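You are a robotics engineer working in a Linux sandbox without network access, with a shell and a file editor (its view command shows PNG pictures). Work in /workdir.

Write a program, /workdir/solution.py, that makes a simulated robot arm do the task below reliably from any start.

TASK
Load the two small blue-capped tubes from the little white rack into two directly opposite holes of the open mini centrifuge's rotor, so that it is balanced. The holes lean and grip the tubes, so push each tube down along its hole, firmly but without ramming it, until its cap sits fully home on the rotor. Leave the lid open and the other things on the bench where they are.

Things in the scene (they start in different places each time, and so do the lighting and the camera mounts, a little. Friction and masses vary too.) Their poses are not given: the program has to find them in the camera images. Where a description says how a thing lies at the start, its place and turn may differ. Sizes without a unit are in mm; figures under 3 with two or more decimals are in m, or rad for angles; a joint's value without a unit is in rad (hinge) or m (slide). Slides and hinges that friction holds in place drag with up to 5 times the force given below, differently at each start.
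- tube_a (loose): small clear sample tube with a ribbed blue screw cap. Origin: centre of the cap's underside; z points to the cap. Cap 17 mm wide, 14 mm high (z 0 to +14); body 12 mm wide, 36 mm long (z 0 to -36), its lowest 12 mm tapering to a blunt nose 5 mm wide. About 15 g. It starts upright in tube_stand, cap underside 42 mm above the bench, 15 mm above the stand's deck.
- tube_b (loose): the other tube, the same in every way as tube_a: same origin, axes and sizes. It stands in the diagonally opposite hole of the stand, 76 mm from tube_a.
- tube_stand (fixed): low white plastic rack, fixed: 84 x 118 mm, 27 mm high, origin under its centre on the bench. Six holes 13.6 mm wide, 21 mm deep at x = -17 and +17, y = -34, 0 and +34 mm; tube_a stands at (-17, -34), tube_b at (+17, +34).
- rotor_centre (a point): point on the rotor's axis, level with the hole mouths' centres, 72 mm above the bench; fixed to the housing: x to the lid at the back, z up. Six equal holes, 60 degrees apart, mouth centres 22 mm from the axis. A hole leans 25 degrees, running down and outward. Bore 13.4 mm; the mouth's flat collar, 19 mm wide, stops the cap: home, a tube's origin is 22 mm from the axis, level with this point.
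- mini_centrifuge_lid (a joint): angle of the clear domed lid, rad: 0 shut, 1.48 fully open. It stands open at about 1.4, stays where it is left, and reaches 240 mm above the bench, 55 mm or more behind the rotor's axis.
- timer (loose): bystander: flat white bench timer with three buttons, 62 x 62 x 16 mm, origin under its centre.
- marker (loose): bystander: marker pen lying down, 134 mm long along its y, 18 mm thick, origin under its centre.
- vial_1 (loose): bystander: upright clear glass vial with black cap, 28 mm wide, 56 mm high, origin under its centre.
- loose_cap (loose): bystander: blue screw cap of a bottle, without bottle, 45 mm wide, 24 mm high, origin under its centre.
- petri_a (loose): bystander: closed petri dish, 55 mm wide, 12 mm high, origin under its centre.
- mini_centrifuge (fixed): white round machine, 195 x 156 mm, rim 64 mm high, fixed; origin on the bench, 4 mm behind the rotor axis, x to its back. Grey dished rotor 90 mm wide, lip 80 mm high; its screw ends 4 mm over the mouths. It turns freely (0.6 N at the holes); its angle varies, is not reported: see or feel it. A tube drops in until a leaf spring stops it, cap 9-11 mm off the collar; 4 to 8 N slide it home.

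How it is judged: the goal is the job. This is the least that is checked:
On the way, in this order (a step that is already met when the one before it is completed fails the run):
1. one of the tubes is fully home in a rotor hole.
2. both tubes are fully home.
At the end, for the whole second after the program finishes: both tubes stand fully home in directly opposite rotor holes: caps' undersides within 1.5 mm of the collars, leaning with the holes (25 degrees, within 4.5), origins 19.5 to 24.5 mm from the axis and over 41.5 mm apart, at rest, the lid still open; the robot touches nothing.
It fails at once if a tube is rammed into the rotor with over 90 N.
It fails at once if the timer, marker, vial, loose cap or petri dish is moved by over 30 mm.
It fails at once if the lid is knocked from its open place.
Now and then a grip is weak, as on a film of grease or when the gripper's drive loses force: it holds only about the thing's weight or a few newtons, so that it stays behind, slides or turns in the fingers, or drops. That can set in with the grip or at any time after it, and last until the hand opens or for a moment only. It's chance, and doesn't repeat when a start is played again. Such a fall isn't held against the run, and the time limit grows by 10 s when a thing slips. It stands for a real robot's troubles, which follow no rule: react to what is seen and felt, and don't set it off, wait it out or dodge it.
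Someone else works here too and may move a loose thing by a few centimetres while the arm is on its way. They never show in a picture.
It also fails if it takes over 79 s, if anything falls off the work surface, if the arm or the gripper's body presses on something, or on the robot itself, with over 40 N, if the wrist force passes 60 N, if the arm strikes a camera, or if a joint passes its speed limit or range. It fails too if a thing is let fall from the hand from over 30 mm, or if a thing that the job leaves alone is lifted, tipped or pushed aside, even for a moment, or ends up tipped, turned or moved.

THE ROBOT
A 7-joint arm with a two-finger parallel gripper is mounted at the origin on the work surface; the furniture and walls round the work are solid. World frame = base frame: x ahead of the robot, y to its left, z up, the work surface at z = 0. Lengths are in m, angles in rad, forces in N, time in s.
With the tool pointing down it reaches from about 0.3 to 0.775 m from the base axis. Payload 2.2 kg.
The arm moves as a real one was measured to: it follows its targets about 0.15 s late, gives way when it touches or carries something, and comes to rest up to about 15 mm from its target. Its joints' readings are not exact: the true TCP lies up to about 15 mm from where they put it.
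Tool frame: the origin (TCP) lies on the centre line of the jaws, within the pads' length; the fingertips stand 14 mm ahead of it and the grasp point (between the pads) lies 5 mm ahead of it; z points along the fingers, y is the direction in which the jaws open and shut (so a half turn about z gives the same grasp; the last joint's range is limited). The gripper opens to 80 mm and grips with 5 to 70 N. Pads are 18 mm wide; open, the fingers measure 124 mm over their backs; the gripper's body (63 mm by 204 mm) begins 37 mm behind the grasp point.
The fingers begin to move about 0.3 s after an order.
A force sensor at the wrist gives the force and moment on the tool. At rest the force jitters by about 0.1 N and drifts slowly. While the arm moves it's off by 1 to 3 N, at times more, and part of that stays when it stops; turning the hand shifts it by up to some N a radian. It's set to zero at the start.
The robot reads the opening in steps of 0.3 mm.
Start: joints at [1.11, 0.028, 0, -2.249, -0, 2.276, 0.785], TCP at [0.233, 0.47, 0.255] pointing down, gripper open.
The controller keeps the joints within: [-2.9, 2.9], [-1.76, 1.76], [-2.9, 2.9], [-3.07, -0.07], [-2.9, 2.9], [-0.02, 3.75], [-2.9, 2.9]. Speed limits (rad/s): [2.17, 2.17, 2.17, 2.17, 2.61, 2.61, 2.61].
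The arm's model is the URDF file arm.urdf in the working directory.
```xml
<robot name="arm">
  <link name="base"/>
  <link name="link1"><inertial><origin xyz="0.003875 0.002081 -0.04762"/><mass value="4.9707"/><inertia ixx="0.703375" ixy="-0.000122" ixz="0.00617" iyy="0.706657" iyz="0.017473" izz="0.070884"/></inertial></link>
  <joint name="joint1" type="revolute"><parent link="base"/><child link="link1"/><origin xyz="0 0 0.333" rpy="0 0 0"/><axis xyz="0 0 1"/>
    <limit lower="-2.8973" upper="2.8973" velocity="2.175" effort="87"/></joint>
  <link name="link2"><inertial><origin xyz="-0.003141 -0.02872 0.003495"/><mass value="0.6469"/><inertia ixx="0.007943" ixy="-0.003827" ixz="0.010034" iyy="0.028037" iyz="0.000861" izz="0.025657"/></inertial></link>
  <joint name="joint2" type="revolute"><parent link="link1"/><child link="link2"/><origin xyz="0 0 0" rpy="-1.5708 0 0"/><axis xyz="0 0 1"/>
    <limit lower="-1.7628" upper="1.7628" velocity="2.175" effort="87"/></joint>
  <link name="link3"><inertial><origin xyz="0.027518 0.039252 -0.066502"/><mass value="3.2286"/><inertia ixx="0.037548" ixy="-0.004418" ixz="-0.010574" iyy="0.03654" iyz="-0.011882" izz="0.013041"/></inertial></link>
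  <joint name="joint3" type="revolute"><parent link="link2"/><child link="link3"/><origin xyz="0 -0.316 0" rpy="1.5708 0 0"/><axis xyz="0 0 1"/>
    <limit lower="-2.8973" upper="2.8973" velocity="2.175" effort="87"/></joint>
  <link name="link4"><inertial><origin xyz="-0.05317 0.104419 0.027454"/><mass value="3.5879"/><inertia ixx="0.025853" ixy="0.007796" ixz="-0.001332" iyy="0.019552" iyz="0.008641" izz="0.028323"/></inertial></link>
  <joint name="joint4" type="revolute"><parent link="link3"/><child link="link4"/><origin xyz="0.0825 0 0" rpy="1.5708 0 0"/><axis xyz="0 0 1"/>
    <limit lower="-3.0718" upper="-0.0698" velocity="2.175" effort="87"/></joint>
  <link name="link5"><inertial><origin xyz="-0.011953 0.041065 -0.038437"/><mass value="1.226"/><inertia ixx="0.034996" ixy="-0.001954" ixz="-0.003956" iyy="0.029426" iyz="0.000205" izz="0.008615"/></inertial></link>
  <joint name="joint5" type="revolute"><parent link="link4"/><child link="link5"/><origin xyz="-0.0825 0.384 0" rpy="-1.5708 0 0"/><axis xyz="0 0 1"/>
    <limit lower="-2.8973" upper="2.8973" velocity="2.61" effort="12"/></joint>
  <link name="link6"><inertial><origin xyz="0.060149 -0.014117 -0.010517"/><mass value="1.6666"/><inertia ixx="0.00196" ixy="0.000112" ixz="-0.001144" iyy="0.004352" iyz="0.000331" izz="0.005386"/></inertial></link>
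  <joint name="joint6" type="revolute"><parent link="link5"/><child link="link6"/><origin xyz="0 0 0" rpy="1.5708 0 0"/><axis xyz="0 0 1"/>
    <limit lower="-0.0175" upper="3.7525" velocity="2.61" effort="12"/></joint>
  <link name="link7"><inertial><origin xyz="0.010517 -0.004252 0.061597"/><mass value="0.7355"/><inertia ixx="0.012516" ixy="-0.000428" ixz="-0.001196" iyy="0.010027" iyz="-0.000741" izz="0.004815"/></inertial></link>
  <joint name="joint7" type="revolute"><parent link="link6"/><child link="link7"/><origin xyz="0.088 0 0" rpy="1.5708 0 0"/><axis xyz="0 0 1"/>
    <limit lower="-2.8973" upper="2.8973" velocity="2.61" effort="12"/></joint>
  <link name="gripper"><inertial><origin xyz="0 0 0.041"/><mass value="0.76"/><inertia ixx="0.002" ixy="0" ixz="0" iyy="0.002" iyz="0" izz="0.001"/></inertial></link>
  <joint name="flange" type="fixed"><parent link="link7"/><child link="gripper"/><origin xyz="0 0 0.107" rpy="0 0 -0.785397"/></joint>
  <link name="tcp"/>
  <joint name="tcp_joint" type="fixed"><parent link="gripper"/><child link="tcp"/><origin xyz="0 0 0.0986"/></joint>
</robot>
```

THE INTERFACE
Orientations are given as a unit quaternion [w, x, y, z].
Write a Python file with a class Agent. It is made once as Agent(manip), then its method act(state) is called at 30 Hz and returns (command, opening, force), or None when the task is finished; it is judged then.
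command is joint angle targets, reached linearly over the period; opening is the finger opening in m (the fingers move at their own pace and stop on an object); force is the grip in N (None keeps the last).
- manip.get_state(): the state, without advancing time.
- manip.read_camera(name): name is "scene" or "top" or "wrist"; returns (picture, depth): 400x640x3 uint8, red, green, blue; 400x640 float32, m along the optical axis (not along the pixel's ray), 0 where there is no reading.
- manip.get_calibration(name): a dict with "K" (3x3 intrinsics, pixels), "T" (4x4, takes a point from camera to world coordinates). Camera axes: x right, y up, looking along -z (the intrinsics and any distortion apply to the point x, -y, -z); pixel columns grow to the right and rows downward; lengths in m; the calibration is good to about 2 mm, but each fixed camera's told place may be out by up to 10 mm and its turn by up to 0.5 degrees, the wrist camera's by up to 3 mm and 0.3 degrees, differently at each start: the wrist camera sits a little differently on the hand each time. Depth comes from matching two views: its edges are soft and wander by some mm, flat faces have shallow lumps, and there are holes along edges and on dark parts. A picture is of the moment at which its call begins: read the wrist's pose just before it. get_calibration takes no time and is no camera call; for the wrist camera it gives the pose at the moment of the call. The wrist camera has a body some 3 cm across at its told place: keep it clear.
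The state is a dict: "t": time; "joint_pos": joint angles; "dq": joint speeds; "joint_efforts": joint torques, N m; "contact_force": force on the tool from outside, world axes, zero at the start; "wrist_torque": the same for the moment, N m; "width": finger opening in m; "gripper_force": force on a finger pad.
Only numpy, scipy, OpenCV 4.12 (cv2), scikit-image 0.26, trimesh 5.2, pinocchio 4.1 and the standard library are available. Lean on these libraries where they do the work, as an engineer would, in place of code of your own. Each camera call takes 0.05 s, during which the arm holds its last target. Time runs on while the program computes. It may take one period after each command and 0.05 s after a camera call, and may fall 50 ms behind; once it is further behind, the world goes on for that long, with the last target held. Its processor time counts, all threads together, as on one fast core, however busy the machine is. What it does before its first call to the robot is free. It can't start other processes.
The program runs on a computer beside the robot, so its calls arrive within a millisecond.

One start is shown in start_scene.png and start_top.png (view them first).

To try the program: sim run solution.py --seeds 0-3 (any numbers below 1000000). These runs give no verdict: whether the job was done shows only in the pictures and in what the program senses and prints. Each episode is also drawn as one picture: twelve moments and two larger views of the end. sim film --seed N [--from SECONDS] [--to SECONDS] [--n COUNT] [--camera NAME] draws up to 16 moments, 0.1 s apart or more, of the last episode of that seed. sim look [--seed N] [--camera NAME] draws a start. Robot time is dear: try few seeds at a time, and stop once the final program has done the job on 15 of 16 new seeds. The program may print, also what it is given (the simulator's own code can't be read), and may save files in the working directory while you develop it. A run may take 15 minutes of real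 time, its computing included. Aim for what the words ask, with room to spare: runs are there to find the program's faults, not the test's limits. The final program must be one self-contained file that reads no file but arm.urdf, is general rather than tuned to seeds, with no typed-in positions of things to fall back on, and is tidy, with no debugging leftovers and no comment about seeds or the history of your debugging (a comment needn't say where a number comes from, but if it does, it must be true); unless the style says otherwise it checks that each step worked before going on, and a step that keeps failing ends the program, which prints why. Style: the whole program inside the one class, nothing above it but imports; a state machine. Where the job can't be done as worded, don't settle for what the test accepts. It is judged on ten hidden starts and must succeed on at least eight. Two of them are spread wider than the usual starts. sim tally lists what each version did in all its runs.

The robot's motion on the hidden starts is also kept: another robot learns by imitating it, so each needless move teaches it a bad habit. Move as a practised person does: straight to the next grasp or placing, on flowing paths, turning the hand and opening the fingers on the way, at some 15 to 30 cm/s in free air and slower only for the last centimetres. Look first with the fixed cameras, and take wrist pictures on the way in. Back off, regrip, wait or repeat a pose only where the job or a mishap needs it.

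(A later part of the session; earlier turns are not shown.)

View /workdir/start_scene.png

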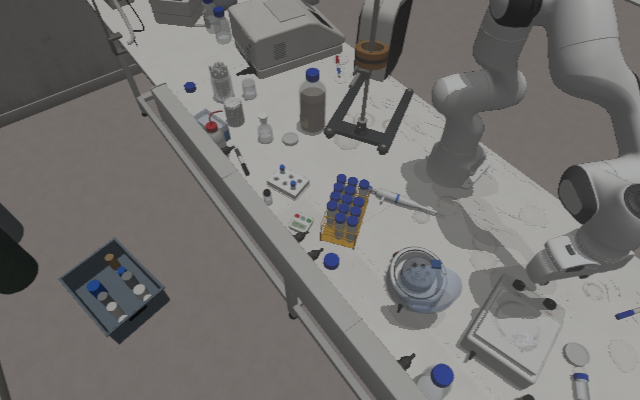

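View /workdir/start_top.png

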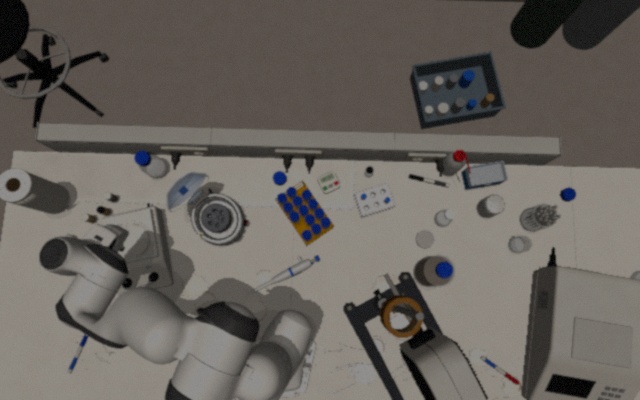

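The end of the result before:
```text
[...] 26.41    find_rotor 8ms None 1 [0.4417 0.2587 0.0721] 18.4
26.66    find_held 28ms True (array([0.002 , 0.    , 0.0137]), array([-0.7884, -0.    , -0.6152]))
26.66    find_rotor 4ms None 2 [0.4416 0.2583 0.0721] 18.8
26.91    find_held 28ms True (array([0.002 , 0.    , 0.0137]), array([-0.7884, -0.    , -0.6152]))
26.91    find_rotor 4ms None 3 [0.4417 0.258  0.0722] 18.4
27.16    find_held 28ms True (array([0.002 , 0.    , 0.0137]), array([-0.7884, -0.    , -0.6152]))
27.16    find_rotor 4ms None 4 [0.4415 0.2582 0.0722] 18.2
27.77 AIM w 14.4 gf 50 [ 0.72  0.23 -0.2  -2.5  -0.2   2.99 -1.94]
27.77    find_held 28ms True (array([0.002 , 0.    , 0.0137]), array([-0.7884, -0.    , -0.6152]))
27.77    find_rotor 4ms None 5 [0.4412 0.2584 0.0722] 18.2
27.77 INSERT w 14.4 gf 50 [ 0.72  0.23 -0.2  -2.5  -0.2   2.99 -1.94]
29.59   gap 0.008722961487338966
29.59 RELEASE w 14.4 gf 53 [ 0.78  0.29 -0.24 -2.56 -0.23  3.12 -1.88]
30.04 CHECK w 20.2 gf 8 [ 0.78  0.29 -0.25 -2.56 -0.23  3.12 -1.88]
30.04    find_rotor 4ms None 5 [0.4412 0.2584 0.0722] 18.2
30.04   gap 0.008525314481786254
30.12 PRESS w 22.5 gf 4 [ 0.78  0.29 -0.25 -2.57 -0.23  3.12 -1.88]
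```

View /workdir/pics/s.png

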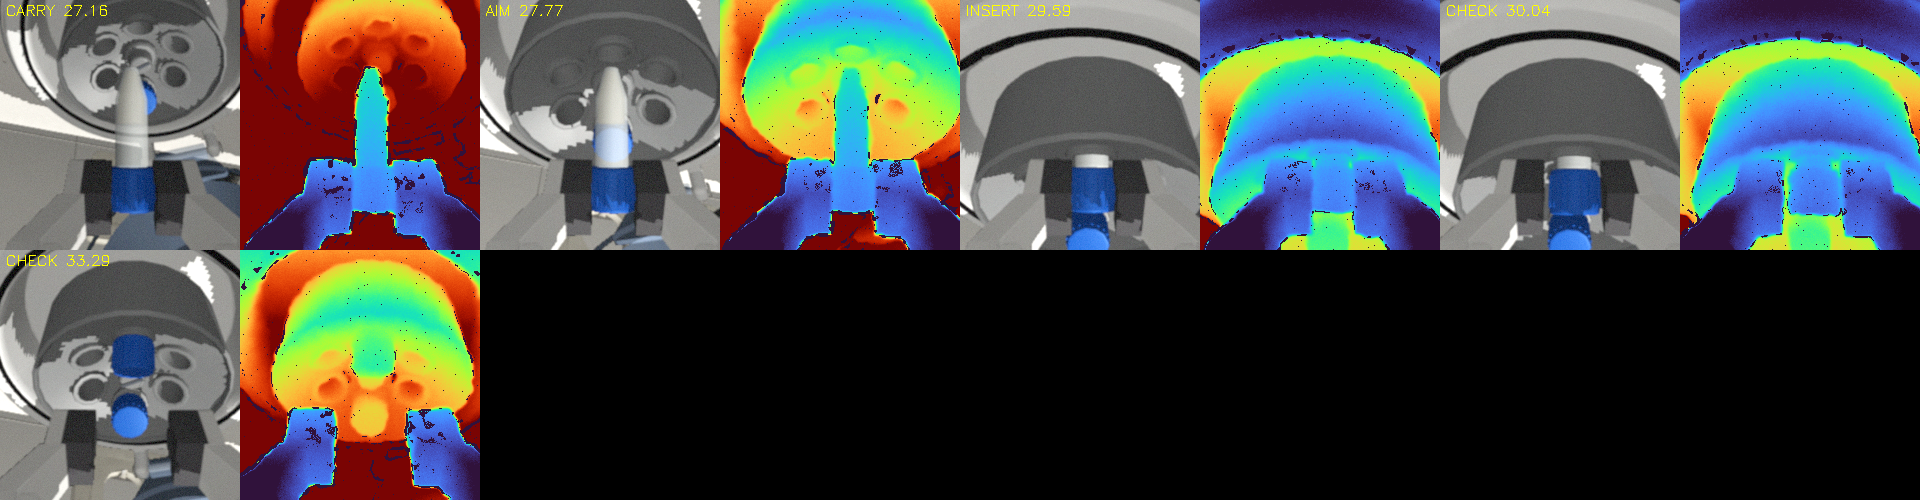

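```bash
cd /workdir && cat > dev/e3.py <<'E'
from ed import *
edit('''            turning = np.linalg.norm(askew) > 0.14 and -0.004 < depth < swing[1] and not jammed
            self.squeeze = self.LIGHT_GRIP if turning else self.FIRM_GRIP
            if jammed:
                return False
            if force > self.SEAT_FORCE or gap < -0.003:
                break
''','''            if jammed or force > self.SEAT_FORCE or gap < -0.003:
                break
            turning = np.linalg.norm(askew) > 0.14 and 0.004 < depth < spring
            self.squeeze = self.LIGHT_GRIP if turning else self.FIRM_GRIP
''','''force=-push * axis)
        return True
''','''force=-push * axis)
        self.squeeze = self.FIRM_GRIP
        return not jammed
''','readings, push = [], 0.0','readings, push, jammed = [], 0.0, False','50.0, 12.0','50.0, 10.0')
E
python dev/e3.py; awk 'length>120{print FILENAME": "FNR": "length}' solution.py; python - <<'E'
import re
s=open('/workdir/solution.py').read()
for n in sorted(set(re.findall(r'\b[A-Z][A-Z_]{2,}\b',s))|set(re.findall(r'def (\w+)',s))|set(re.findall(r'self\.(\w+)',s))):
    if len(re.findall(r'\b'+n+r'\b',s))<2: print('once',n)
E
sed -n 1,140p solution.py; sed -n 335,720p solution.py
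```

```text
solution.py: 1104: 121
once INTER_LINEAR
once LOCAL_WORLD_ALIGNED
once MORPH_GRADIENT
once __init__
import collections
import itertools
from types import SimpleNamespace

import cv2
import numpy as np
import pinocchio as pin
from scipy.interpolate import BSpline
from scipy.ndimage import uniform_filter1d
from scipy.optimize import least_squares


class Agent:
    """Loads the two tubes into opposite holes of the centrifuge's rotor.

    A state machine: each state yields one joint command per period and returns the next state.

        SURVEY -> (REACH -> GRASP -> CARRY -> AIM -> INSERT -> RELEASE -> CHECK) twice -> WITHDRAW -> DONE

    After a mishap: PRESS (a tube stands proud), SEARCH and FETCH (a tube was lost),
    FAILED (the same trouble keeps coming back).

    The open lid leaves room only for a hand that is parallel to it, camera facing away. So the first
    tube goes into the hole nearest the lid and the second into the one opposite, each gripped at
    the slant that keeps the hand clear of the lid when the tube leans with its hole.

    A tube's pose is a pair (origin, axis): a "place" in the world, a "grip" in the tool frame.
    """

    UP = np.array([0.0, 0.0, 1.0])
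    PERIOD = 1 / 30
    RETRIES = 3

    # Sizes of the things.
    CAP_RADIUS, CAP_HEIGHT, BODY_LENGTH = 0.0085, 0.014, 0.036
    RACKED_HEIGHT, DECK_HEIGHT, TUBE_SPACING = 0.042, 0.027, 0.076
    MOUTH_HEIGHT, MOUTH_RADIUS, COLLAR_RISE, LEAN = 0.072, 0.022, 0.0032, np.radians(25)
    HOLES = np.radians(np.arange(0, 360, 60))

    # Model of the arm's soft position servo.
    JOINT_STIFFNESS = np.diag([40.0, 30, 50, 25, 35, 25, 10])
    JOINT_DAMPING = np.diag([4.0, 6, 5, 5, 3, 2, 1])
    FLANGE_STIFFNESS = np.diag([750.0, 750, 750, 15, 15, 15])
    FLANGE_DAMPING = np.diag([37.0, 37, 37, 2, 2, 2])
    MOTOR_INERTIA = np.diag([0.2, 0.3, 0.2, 0.3, 0.035, 0.035, 0.035])
    FRICTION = np.array([0.6, 0.9, 0.55, 0.75, 0.68, 0.8, 0.4])
    SAG = np.array([-0.1, -1.7, 0.1, 0.9, 0.08, 0.4, 0.0])
    DELAY = 0.075

    # Moving and gripping.
    CRUISE, CREEP, ACCELERATION = 0.28, 0.05, 0.7
    TURN_RATES = np.array([1.05, 1.05, 1.05, 1.05, 1.4, 1.4, 1.4])
    TRAVEL_HEIGHT = 0.215  # of the TCP: the gripper's body is then above the open lid
    FOLDED = -2.76  # elbow angle beyond which a route is bowed out, away from the base
    CLEARANCE = 0.035
    OPEN_PICK, OPEN_RELEASE, EMPTY_WIDTH = 0.038, 0.023, 0.009
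    FIRM_GRIP, LIGHT_GRIP = 50.0, 10.0
    GRASP_POINT, FINGERTIP = np.array([0, 0, 0.005]), np.array([0, 0, 0.014])
    GRIP_HEIGHT = 0.016  # grasp point over the cap's underside: the fingertips stay off the rotor
    PINCH_HEIGHT = 0.010  # middle of the pads' contact over the cap's underside
    GRIP_SLANTS = np.radians([-15, 27])  # of the nose towards the camera, first and second tube
    LYING_SLANTS = np.radians([52, 64, 76])
    HOVER = 0.007  # nose over the mouth before it goes in
    SEAT_FORCE, JAM_FORCE, HOME_GAP = 12.0, 8.0, 0.0011

    def __init__(self, manip):
        cv2.setNumThreads(1)
        self.manip = manip
        self.model = pin.buildModelFromUrdf("arm.urdf")
        self.data = self.model.createData()
        self.tcp, self.flange = (self.model.getFrameId(name) for name in ("tcp", "gripper"))
        self.low, self.high = self.model.lowerPositionLimit.copy(), self.model.upperPositionLimit.copy()
        self.low[2], self.high[2] = -0.9, 0.9  # further round, the shoulder nears a singularity in transit

        # Servo.
        self.sensed = self.target = self.goal = None
        self.history = []
        self.velocity, self.integral = np.zeros(7), np.zeros(7)
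        self.opening, self.squeeze = 0.08, self.FIRM_GRIP

        # Calibration: joint reading errors and the wrist camera's pose on the hand.
        self.joint_offset = np.zeros(7)
        self.covariance = np.diag([0.012] * 7 + [0.003] * 3) ** 2
        self.mount = self.intrinsics = self.rays = self.levelled_at = None

        # What is known of the bench.
        self.rotor = self.lid_angle = self.hole_angle = None
        self.obstacles = self.neighbours = self.other_blues = None
        self.rotor_views = 0
        self.racked = []

        # Progress.
        self.loaded = 0
        self.slants = list(self.GRIP_SLANTS)
        self.postures = self.planned_angle = None
        self.place = self.slot = self.stray = self.held = None
        self.troubles = collections.Counter()
        self.states = {"SURVEY": self.survey, "REACH": self.reach, "GRASP": self.grasp, "CARRY": self.carry,
                       "AIM": self.aim, "INSERT": self.insert, "RELEASE": self.release, "CHECK": self.check,
                       "WITHDRAW": self.withdraw, "PRESS": self.press, "SEARCH": self.search, "FETCH": self.fetch}
        self.running = self.survey()

    def act(self, state):
        self.sensed = state
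        if self.target is None:
            self.target = np.array(state["joint_pos"])
            self.history = [(state["t"], self.target)]
        while True:
            try:
                return next(self.running), self.opening, self.squeeze
            except StopIteration as transition:
                if transition.value not in self.states:
                    return None
                self.running = self.states[transition.value]()

    def retry(self, trouble, state):
        """The state that mends a trouble, or FAILED once it has come up too often."""
        self.troubles[trouble] += 1
        if self.troubles[trouble] > self.RETRIES:
            print(f"Giving up: {trouble}.")
            return "FAILED"
        print(f"Recovering: {trouble}.")
        return state

    # ------------------------------------------------------------------ states

    def survey(self):
        """Find the centrifuge, the tubes and the obstacles with the fixed cameras."""
        if self.mount is None:
            self.calibrate_wrist()
        top = self.look_from("top")
        yield self.drive(self.target)
        if not self.find_centrifuge(top):
            return self.retry("the open centrifuge is not to be seen", "SURVEY")
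        self.racked = self.find_pair(top) or self.find_pair(self.look_from("scene"))
        if not self.racked:
            return self.retry("the two tubes are not to be seen in their rack", "SURVEY")
        self.note_bystanders(top)
        angles = self.spot_holes(top) + self.HOLES
        self.plan_loading(angles[np.cos(angles - self.lid_angle) > 0.68], (-1, 1))
        def watch(view, left):
            place = self.find_lying(view, self.place[0])
            if place is None:
                return None
            if np.linalg.norm(place[0] - self.place[0]) > 0.012 or place[1] @ self.place[1] < 0.97:
                self.stray = place[0]
                return self.retry("the tube has moved", "FETCH")
            self.place = place
            self.goal = self.solve(self.tool_for(grip, place, self.UP), self.goal)[0]
            return None

        diverted = yield from self.travel(goal, [], [0.12 * self.UP, 0.05 * self.UP],
                                          lambda gone, left: 0.012 < left < 0.1, watch)
        return diverted or "GRASP"

    # ---------------------------------------------------------------- planning

    @staticmethod
    def unit(vector):
        return vector / np.linalg.norm(vector)

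    @staticmethod
    def heading(angle):
        return np.stack([np.cos(angle), np.sin(angle), 0.0 * angle], axis=-1)

    def slanted_grip(self, slant):
        axis = -np.array([np.sin(slant), 0.0, np.cos(slant)])
        return self.GRASP_POINT + [0.001, 0, 0] - self.GRIP_HEIGHT * axis, axis

    def hole(self, angle=None):
        """The place of a tube that is home in the hole at this angle, by default the one to fill next."""
        if angle is None:
            angle = self.hole_angle + np.pi * self.loaded
        outward = self.heading(angle)
        return self.rotor + self.MOUTH_RADIUS * outward, np.cos(self.LEAN) * self.UP - np.sin(self.LEAN) * outward

    def over_hole(self):
        """The planned posture for the next hole, moved so that the held tube's nose points into the mouth."""
        (mouth, axis), (origin, along), posture = self.hole(), self.held, self.postures[self.loaded]
        ahead = origin - (self.BODY_LENGTH + self.HOVER) * along
        return self.align(posture, (ahead, self.slanted_grip(self.slants[self.loaded])[1]), (mouth, axis))

    def at_rotor(self, within):
        return np.linalg.norm((self.pose(self.target).translation - self.rotor)[:2]) < within

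    def way_up(self):
        return [0.03 * self.UP, 0.06 * self.UP]

    def way_off_lid(self):
        away = -self.heading(self.lid_angle)
        return [0.025 * self.UP + 0.003 * away, 0.06 * self.UP + 0.025 * away]

    def way_out(self):
        """Steps that take the hand up from where it is into free air."""
        if self.pose(self.target).translation[2] > self.TRAVEL_HEIGHT - 0.06:
            return []
        return self.way_off_lid() if self.at_rotor(0.06) else self.way_up()

    def plan_loading(self, angles, windings):
        """Choose the easiest of these first holes, and arm postures for it and for the hole opposite."""
        plans = []
        for angle, winding in itertools.product(angles, windings):
            costs, postures = zip(*(self.plan_at_rotor(self.slanted_grip(slant), self.hole(angle + turn), winding)
                                    for slant, turn in zip(self.slants, (0, np.pi))))
            plans.append((sum(costs), angle, postures))
        _, self.planned_angle, self.postures = min(plans, key=lambda plan: plan[0])
        self.hole_angle = self.planned_angle

    def plan_at_rotor(self, grip, hole, winding):
        """Cost and posture for a tube over its hole; winding is the sign of the last joint.

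        The hand must stay clear of the lid and of the centrifuge's neighbours all the way down,
        and its jaws near the rotor's tangent, where the dish is lowest.
        """
        mouth, axis = hole
        stroke = (self.BODY_LENGTH + self.HOVER) * axis
        easy = self.easy_posture(mouth + stroke, 2.5 * winding)
        turn = np.linspace(0, 2 * np.pi, 48, endpoint=False)[:, None]
        rim = (self.rotor + (0.072 - 0.017 * np.cos(turn)) * self.heading(self.lid_angle)
               + 0.075 * np.sin(turn) * self.heading(self.lid_angle + np.pi / 2)
               + (0.088 + 0.08 * np.cos(turn)) * self.UP)
        swept = np.vstack([rim, rim + stroke / 2, rim + stroke, self.rotor + self.neighbours + stroke])
        options = [(np.inf, easy)]
        for swing in np.radians(np.arange(-30, 31, 5)):
            tool = self.tool_for(grip, (mouth + stroke, axis), -self.heading(self.lid_angle + swing))
            if self.pose(easy).rotation[:, 0] @ tool.rotation[:, 0] < 0.6:
                continue
            q, miss = self.solve(tool, easy, margin=0.1)
            room = self.hand_room(self.pose(q), swept)
            strain = np.sum((q - easy)[:6] ** 2) + (miss / 0.003) ** 2  # the bore has a few degrees of play
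            skew = abs(tool.rotation[:, 1] @ self.unit(mouth - self.rotor))
            options.append((strain + (max(0, 0.016 - room) / 0.005) ** 2 + (skew / 0.2) ** 2 + 100 * (skew > 0.5), q))
        return min(options, key=lambda option: option[0])

    def plan_order(self, pair):
        """The nearer tube goes first, unless the two slants fit their surroundings better the other way round."""
        def room(order):
            return min(self.plan_at_rack(origin, index)[1] for index, origin in enumerate(order))

        usual = room(pair)
        return pair[::-1] if usual < 0.02 and room(pair[::-1]) > usual else pair

    def plan_at_rack(self, origin, index):
        """Posture and clearance for an upright tube that is bound for the first or the second hole.

        The posture adds the least turning and is clear of obstacles there and on the way out.
        """
        def crowding(room):
            return (max(0, self.CLEARANCE - room) / 0.004) ** 2

        distance = np.linalg.norm(self.obstacles[:, :2] - origin[:2], axis=1)
        near = self.obstacles[(distance < 0.28) & (self.obstacles[:, 2] > 0.055)]
        tall = self.obstacles[(distance < 0.1 + self.obstacles[:, 2]) & (self.obstacles[:, 2] > 0.12)]
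        grip, onward = self.slanted_grip(self.slants[index]), self.postures[index]
        span = self.pose(onward).translation - origin
        haste = np.linalg.norm(span) / np.linalg.norm(self.pose(self.target).translation - origin)
        upright = self.easy_posture(origin, 0)
        options = []
        for last_joint in np.linspace(-2.6, 2.6, 41):
            easy = np.r_[upright[:6], last_joint]
            q, miss = self.solve(self.tool_for(grip, (origin, self.UP), self.pose(easy).rotation[:, 0]), easy, 0.2)
            effort = np.sum((q - [self.target, onward, easy]) ** 2, axis=1) @ [haste, 1, 2]
            options.append((effort + 1e4 * miss, q))
        least, best = np.inf, None
        for effort, q in sorted(options, key=lambda option: option[0]):
            if effort > least or effort + crowding(self.hand_room(self.pose(q), near)) > least:
                continue
            q = self.swing_elbow(q, tall)
            way = [q] + [self.shift(q + share ** 2 * (onward - q), np.r_[(origin + share * span)[:2], height])
                         for share, height in ((0, 0.12), (0.04, 0.19), (0.15, 0.21), (0.3, self.TRAVEL_HEIGHT))]
            room = min(self.arm_room(step, tall).min(initial=self.hand_room(self.pose(step), near)) for step in way)
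            if effort + crowding(room) < least:
                least, best = effort + crowding(room), (q, room)
        return best

    def swing_elbow(self, q, points):
        """Posture q with the elbow swung clear of the points, the hand staying where it is."""
        def room(posture):
            return self.arm_room(posture, points).min(initial=1.0)

        tool = self.pose(q)
        while room(q) < self.CLEARANCE:
            swing = 0.1 * np.linalg.svd(self.jacobian(q, self.tcp))[2][-1]
            swung = self.solve(tool, max(q + swing, q - swing, key=room), 0.1)[0]
            if room(swung) < room(q) + 0.002:
                break
            q = swung
        return q

    def plan_on_bench(self, place, view):
        """Slant, grip and posture for a lying tube, with the fingertips just above what it lies on, or None."""
        near = view.points[::5, ::5][((view.depth > 0.14) & (self.edge_jump(view) < 0.01))[::5, ::5]]
        near = near[(near[:, 2] > place[0][2] - 0.003) & (np.minimum(*self.tube_distance(near, *place)) > 0.007)]
        near = np.vstack([near, self.obstacles[self.obstacles[:, 2] > 0.1]])
        swept = np.vstack([near - height * self.UP for height in (0, 0.04, 0.08)])
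        upright = self.easy_posture(place[0], 0)
        plans = [(0.002, None)]
        for slant in self.LYING_SLANTS:
            axis = self.slanted_grip(slant)[1]
            overhang = 0.009 * (np.sin(slant) + np.cos(slant)) + 0.002 - self.CAP_RADIUS  # of the pads' low corner
            grip = self.GRASP_POINT + overhang * np.array([axis[2], 0, -axis[0]]) - self.CAP_HEIGHT / 2 * axis, axis
            tool = self.tool_for(grip, place, self.UP)
            solutions = [self.solve(tool, np.r_[upright[:6], last], 0.08) for last in np.linspace(-2.6, 2.6, 7)]
            postures = [q for q, miss in solutions if miss < 1e-4 and self.arm_room(q, near).min() > 0
                        and self.shift(q, place[0] + 0.12 * self.UP)[3] > self.FOLDED - 0.15]
            if postures:
                nearest = min(postures, key=lambda q: np.linalg.norm(q - [self.target, self.postures[1]]))
                plans.append((min(self.hand_room(tool, swept), 0.012), (slant, grip, nearest)))
        return max(plans, key=lambda plan: plan[0])[1]

    def lookout(self, point):
        """A posture at travel height from which the wrist camera sees the bench round this point."""
        reach = np.hypot(*point[:2])
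        above = np.r_[point[:2] * np.clip(reach, 0.33, 0.65) / reach, self.TRAVEL_HEIGHT + 0.01]
        return self.swing_elbow(self.easy_posture(above, np.clip(self.target[6], -2.6, 2.6)), self.obstacles)

    def easy_posture(self, point, last_joint):
        """Elbow up and hand pointing down at the point."""
        bearing = np.arctan2(point[1], point[0])
        down = pin.SE3(pin.rpy.rpyToMatrix(np.pi, 0, bearing), point)
        q = self.solve(down, np.array([bearing, 0.3, 0, -2.3, 0, 2.6, np.pi / 4]))[0]
        return np.r_[q[:6], last_joint]

    def tool_for(self, grip, place, camera_side):
        """The tool pose that puts a tube so gripped in the place, with the camera towards camera_side."""
        (origin, axis), (point, direction) = grip, place
        jaws = self.unit(np.cross(camera_side, direction))
        across = self.unit(np.array([0, 1, 0]) - axis[1] * axis)
        rotation = np.c_[direction, jaws, np.cross(direction, jaws)] @ np.array([axis, across, np.cross(axis, across)])
        return pin.SE3(rotation, point - rotation @ origin)

    def align(self, q, grip, place):
        """The posture nearest q that puts a tube so gripped in the place."""
        rotation = self.pose(q).rotation
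        rotation = pin.Quaternion.FromTwoVectors(rotation @ grip[1], place[1]).matrix() @ rotation
        return self.solve(pin.SE3(rotation, place[0] - rotation @ grip[0]), q, margin=0.05)[0]

    @staticmethod
    def hand_room(tool, points):
        """Least distance from the fingers, the gripper's body, the wrist and the camera to the points."""
        p = (points - tool.translation) @ tool.rotation
        fingers = np.linalg.norm(p - np.clip(p, [-0.004, -0.028, -0.04], [0.004, 0.028, 0.009]), axis=1) - 0.005
        body = np.linalg.norm(p - np.clip(p, [-0.0165, -0.087, -0.084], [0.0165, 0.087, -0.047]), axis=1) - 0.017
        wrist = np.linalg.norm(p - np.clip(p, [0, 0, -0.26], [0, 0, -0.11]), axis=1) - 0.045
        camera = np.linalg.norm(p - np.clip(p, [0, 0, -0.085], [0.083, 0, -0.078]), axis=1) - 0.022
        return np.min([fingers, body, wrist, camera], initial=1.0)

    def arm_room(self, q, points):
        """Distance from the arm's links, and from the elbow that bulges on both sides, to each point."""
        pin.forwardKinematics(self.model, self.data, q + self.joint_offset)
        joints = [np.zeros(3)] + [self.data.oMi[n].translation for n in (2, 3, 4, 5, 7)]
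        elbow = [self.data.oMi[4].act(side * self.UP) for side in (-0.05, 0.05)]
        room = np.full(len(points), np.inf)
        for a, b in [elbow, *itertools.pairwise(joints)]:
            along = np.clip((points - a) @ (b - a) / np.sum((b - a) ** 2), 0, 1)
            room = np.minimum(room, np.linalg.norm(points - a - along[:, None] * (b - a), axis=1) - 0.07)
        return room

    # ------------------------------------------------------------------ motion

    def pose(self, q):
        pin.framesForwardKinematics(self.model, self.data, q + self.joint_offset)
        return self.data.oMf[self.tcp].copy()

    def jacobian(self, q, frame):
        return pin.computeFrameJacobian(self.model, self.data, q + self.joint_offset, frame, pin.LOCAL_WORLD_ALIGNED)

    def solve(self, tool, q, margin=0.03):
        """Inverse kinematics near q, within the joint ranges, position first: the posture and the error left."""
        low, high = self.low + margin, self.high - margin
        weights = np.array([1, 1, 1, 0.1, 0.1, 0.1])
        q = np.clip(q, low, high)
        free = np.ones(7)
        for _ in range(25):
            now = self.pose(q)
            turn = pin.log3(tool.rotation @ now.rotation.T)
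            error = weights * np.concatenate([tool.translation - now.translation, turn])
            jacobian = weights[:, None] * self.jacobian(q, self.tcp) * free
            step = jacobian.T @ np.linalg.solve(jacobian @ jacobian.T + 1e-5 * np.eye(6), error)
            size = np.abs(step).max()
            if size < 3e-5:
                break
            unbounded = q + step * min(1, 0.3 / size)
            q = np.minimum(np.maximum(unbounded, low), high)
            free *= q == unbounded
        return q, np.linalg.norm(error)

    def shift(self, q, point):
        """Posture q with its TCP moved to the point by base, shoulder and elbow; the wrist only keeps its pitch."""
        axes = self.jacobian(q, self.tcp)[3:]
        joints = np.eye(7)[:, [0, 1, 3]]
        joints[5] = -axes[:, 5] @ axes @ joints
        for _ in range(5):
            jacobian = self.jacobian(q, self.tcp)[:3] @ joints
            error = point - self.pose(q).translation
            q = q + joints @ np.linalg.solve(jacobian.T @ jacobian + 1e-3 * np.eye(3), jacobian.T @ error)
        return q

    @staticmethod
    def unhurried(change, seconds):
        """As much of a change of posture as can be made gently in this time."""
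        return change * min(1, 0.6 * seconds / (np.abs(change).max() + 1e-9))

    def drive(self, q, force=(0.0, 0.0, 0.0), lead=0.0):
        """The command that makes the soft servo follow q, in spite of friction, and push with a force."""
        state = self.manip.get_state()
        due = state["t"] + self.PERIOD
        dt = max(due - self.history[-1][0], self.PERIOD)
        velocity = (q - self.target) / dt
        acceleration = np.clip((velocity - self.velocity) / dt, -4, 4)
        self.target, self.velocity = q, velocity
        self.history = self.history[-7:] + [(due, q)]
        times, targets = zip(*self.history)
        expected = np.array([np.interp(state["t"] - self.DELAY, times, joint) for joint in np.transpose(targets)])
        error = expected - state["joint_pos"]

        flange = self.jacobian(q, self.flange)
        stiffness = self.JOINT_STIFFNESS + flange.T @ self.FLANGE_STIFFNESS @ flange
        damping = self.JOINT_DAMPING + flange.T @ self.FLANGE_DAMPING @ flange
        inertia = pin.crba(self.model, self.data, q) + self.MOTOR_INERTIA
        bound = 2 * self.FRICTION
        self.integral = np.clip(self.integral + 2 * self.PERIOD * stiffness @ error, -bound, bound)
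        torque = (inertia @ acceleration + damping @ velocity + self.FRICTION * np.tanh((velocity + 6 * error) / 0.02)
                  + self.SAG + self.integral + self.jacobian(q, self.tcp)[:3].T @ force)
        command = q + lead * velocity + 0.3 * error + np.linalg.solve(stiffness, torque)
        return np.clip(command, self.model.lowerPositionLimit + 0.015, self.model.upperPositionLimit - 0.015)

    def arrived(self):
        here, wanted = self.pose(self.sensed["joint_pos"]), self.pose(self.target)
        return np.linalg.norm(here.translation - wanted.translation) < 0.003

    def hold(self, seconds, until):
        end = self.sensed["t"] + seconds
        while self.sensed["t"] < end and not until():
            yield self.drive(self.target)

    def let_go(self):
        """Open just enough to free a cap."""
        self.opening, self.held = max(self.opening, self.OPEN_RELEASE), None
        yield from self.hold(1.5, lambda: self.sensed["width"] > self.OPEN_RELEASE - 0.003)

    def brake(self):
        velocity = self.velocity
        for share in np.linspace(1, 0, 9)[1:]:
            yield self.drive(self.target + share * velocity * self.PERIOD)

    def rise(self, steps):
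        tool = self.pose(self.target)
        goal = self.solve(pin.SE3(tool.rotation, tool.translation + steps[-1]), self.target)[0]
        return (yield from self.travel(goal, steps[:-1]))

    def route(self, goal, leave, arrive):
        """A timed spline to the goal: times, and columns of way gone, way left, share of the turn, x, y, z."""
        a, b = self.pose(self.target).translation, self.pose(goal).translation
        far = np.linalg.norm((b - a)[:2]) > 0.12
        if leave and arrive and not far:
            leave, arrive = leave[:1] if a[2] < b[2] + 0.02 else [], arrive[-1:]
        first, last = [a] + [a + step for step in leave], [b + step for step in arrive] + [b]
        shares = [0] * bool(leave) + [0.25, 0.75] + [1] * bool(arrive) if far else []
        high = []
        for share in shares:
            point = np.r_[(first[-1] + share * (last[0] - first[-1]))[:2], self.TRAVEL_HEIGHT]
            cramp = max(0, self.FOLDED - self.shift(self.target + share * (goal - self.target), point)[3])
            high.append(point + 2.7 * share * (1 - share) * cramp * self.unit(point * [1, 1, 0]))
        corners = np.array(first + high + last)
        degree = min(3, len(corners) - 1)
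        knots = np.r_[[0] * degree, np.linspace(0, 1, len(corners) - degree + 1), [1] * degree]
        points = BSpline(knots, corners, degree)(np.linspace(0, 1, 300))
        gone = np.r_[0, np.cumsum(np.linalg.norm(np.diff(points, axis=0), axis=1) + 1e-7)]
        left = gone[-1] - gone

        # The hand turns in the middle part, where it is highest.
        unturned = min(0.07, gone[-1] / 3) if far or not leave else 0
        begin, end = unturned * bool(leave), gone[-1] - unturned * bool(arrive)
        turn = np.clip((gone - begin) / (end - begin), 0, 1)
        turn = turn ** 2 * (3 - 2 * turn)

        turning_time = np.max(np.abs(goal - self.target) / self.TURN_RATES) + 1e-6
        acceleration = self.ACCELERATION * min(1, gone[-1] / (0.5 * turning_time))
        bend = np.linalg.norm(np.gradient(np.gradient(points, gone, axis=0), gone, axis=0), axis=1)
        limit = np.min([np.full_like(gone, self.CRUISE), np.sqrt(1.5 * self.ACCELERATION / (bend + 1e-6)),
                        1 / (turning_time * np.gradient(turn, gone) + 1e-6)], axis=0)
        if arrive:
            limit = np.minimum(limit, self.CREEP + 3 * np.maximum(left - 0.01, 0))
        limit[[0, -1]] = 0
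        speed = np.sqrt(np.min(limit ** 2 + 2 * acceleration * np.abs(gone - gone[:, None]), axis=1))
        times = np.r_[0, np.cumsum(2 * np.diff(gone) / (speed[1:] + speed[:-1]))]
        clock = np.arange(0, times[-1] + 0.16, 0.005)
        progress = uniform_filter1d(np.interp(clock - 0.075, times, gone), 31, mode="nearest")
        return clock, [np.interp(progress, gone, column) for column in (gone, left, turn, *points.T)]

    def travel(self, goal, leave=(), arrive=(), wanted=None, watch=None):
        """Move to a posture by way of offsets from the start (leave) and from the goal (arrive).

        Wrist pictures are taken where wanted(gone, left) and given to watch(view, left), which may shift
        self.goal or break the move off by naming a state. Returns that state, or None on arrival.
        """
        clock, columns = self.route(goal, leave, arrive)
        start, offset, end = self.target, self.joint_offset, self.pose(goal).translation
        self.goal = eased = aim = goal
        elapsed, looked = 0.0, -0.2
        while elapsed < clock[-1] or np.abs(self.goal - aim).max() > 0.002:
            dt = min(self.manip.get_state()["t"] + self.PERIOD - self.history[-1][0], 0.1) if elapsed else self.PERIOD
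            elapsed += dt
            gone, left, turn, *point = (np.interp(elapsed, clock, column) for column in columns)
            share = 1 - np.exp(-12 * dt)
            eased = eased + self.unhurried(share * (self.goal - eased), dt)
            aim = aim + share * (eased - aim)

            # The route stays in the calibration that it was planned in.
            drift = offset - self.joint_offset
            posture = start + turn * (aim - start) + drift
            point = point + turn * (self.pose(aim + drift).translation - end)
            q = self.shift(posture, point) - drift
            picture = bool(wanted and looked + 0.22 < elapsed < clock[-1] - 0.2 and wanted(gone, left))
            yield self.drive(q, lead=0.025 * picture)

            diverted = None
            if self.held and self.sensed["width"] < self.EMPTY_WIDTH:
                diverted = self.retry("the tube slipped out of the fingers", "SEARCH")
            elif picture:
                looked = elapsed
                diverted = watch(self.look(), left)
            if diverted:
                yield from self.brake()
                return diverted
```

```bash
cd /workdir && cat > dev/e3.py <<'E'
from ed import *
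edit('''        for index in (0, 1):
            gap = self.seat_gap(view, self.hole(self.hole_angle + np.pi * index))
            if gap''','''        gaps = [self.seat_gap(view, self.hole(self.hole_angle + turn)) for turn in (0, np.pi)]
        for index, gap in enumerate(gaps):
            if gap''',
'''        print("Both tubes are home in opposite holes.")
''','''        if None in gaps:
            print("Each tube was seen home, but the last look does not show both in opposite holes.")
        else:
            print(f"Both tubes are home in opposite holes, within {1000 * np.abs(gaps).max():.1f} mm of their collars.")
''',
'''        turn = np.linspace(0, 2 * np.pi, 48, endpoint=False)[:, None]
        rim = (self.rotor + (0.072 - 0.017 * np.cos(turn)) * self.heading(self.lid_angle)
               + 0.075 * np.sin(turn) * self.heading(self.lid_angle + np.pi / 2)
               + (0.088 + 0.08 * np.cos(turn)) * self.UP)
''','''        rim = self.lid_rim()
''',
'''    def over_hole(self''','''    def lid_rim(self):
        """Points round the rim of the open lid, which is its part nearest the hand."""
        turn = np.linspace(0, 2 * np.pi, 48, endpoint=False)[:, None]
        return (self.rotor + (0.072 - 0.017 * np.cos(turn)) * self.heading(self.lid_angle)
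                + 0.075 * np.sin(turn) * self.heading(self.lid_angle + np.pi / 2)
                + (0.088 + 0.08 * np.cos(turn)) * self.UP)

    def over_hole(self''',
'''        strays = [cap for cap in view.caps if -0.025 < cap.centre[2] < 0.16 and np.hypot(*(cap.centre - near)[:2]) < 0.35
''','''        strays = [cap for cap in view.caps
                  if -0.025 < cap.centre[2] < 0.16 and np.hypot(*(cap.centre - near)[:2]) < 0.35
''',
'''    FAILED (the same trouble keeps coming back).''','''    FAILED (the same trouble keeps coming back, or a fallen tube cannot be picked up).''',
'''    CLEARANCE = 0.035
''','''    CLEARANCE = 0.035  # wanted between the robot and the things on the bench
''',
'''np.radians([52, 64, 76])
''','''np.radians([52, 64, 76])  # at which a fallen tube can be taken off the bench
''',
'''        # What is known of the bench.
''','''        # What is known of the bench. The lid's and the first hole's angles are bearings from the rotor's axis.
''')
E
python dev/e3.py; awk 'length>120{print FILENAME": "FNR": "length}' solution.py; OPENBLAS_NUM_THREADS=1 python dev/kin.py 100; sim run solution.py --seeds 100-103
```

```text
seed rx ry lid psi tx ty T vmax amax q7 q3 lid hand t arm tip skew skew q7
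[  0.     0.37   0.14  21.19 -34.97   0.31  -0.38  21.75   0.85   3.42   2.22  -2.96   0.06  12.63   0.73  23.21  26.99 -19.71 -19.71  -2.8    0.    10.88]
[99.    0.46  0.29 57.05 29.16  0.5  -0.23 24.97  1.41 12.49  2.87 -2.76 14.17 30.27 20.73 97.08 39.71 26.52 18.93  2.8   3.13 20.95]
[[ 2.    0.4   0.19 48.8  16.72  0.45 -0.29 23.32  1.23  5.99  2.87 -2.85  0.06 29.04  0.88 36.48 27.17  1.72 -4.92  2.8   2.74 19.17]
 [27.    0.43  0.19 25.15 -5.74  0.35 -0.36 24.97  1.41  6.74  2.32 -2.96 10.15 22.6   0.83 45.42 30.23 -0.74 -0.74 -2.26  0.   20.95]]
seed 100: ran (22.07 s, 0.13 s of it while the program computed)
  peaks (forces smoothed over 0.04 s; joint_speed as a share of its limit): {'wrist_N': 22.83, 'joint_speed': 0.55}
  printed:
    Both tubes are home in opposite holes, within 0.4 mm of their collars.
seed 101: ran (23.86 s, 0.23 s of it while the program computed)
  peaks (forces smoothed over 0.04 s; joint_speed as a share of its limit): {'wrist_N': 17.32, 'joint_speed': 0.52}
  printed:
    Both tubes are home in opposite holes, within 0.3 mm of their collars.
seed 102: ran (22.67 s, 0.14 s of it while the program computed)
  peaks (forces smoothed over 0.04 s; joint_speed as a share of its limit): {'wrist_N': 19.63, 'joint_speed': 0.54}
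  printed:
    Both tubes are home in opposite holes, within 0.3 mm of their collars.
seed 103: ran (23.67 s, 0.38 s of it while the program computed)
  peaks (forces smoothed over 0.04 s; joint_speed as a share of its limit): {'wrist_N': 23.53, 'joint_speed': 0.54}
  printed:
    Both tubes are home in opposite holes, within 0.3 mm of their collars.
seed 100 drawn, picture: /workdir/pics/film_32_100.png
seed 101 drawn, picture: /workdir/pics/film_32_101.png
seed 102 drawn, picture: /workdir/pics/film_32_102.png
seed 103 drawn, picture: /workdir/pics/film_32_103.png
4 run
```

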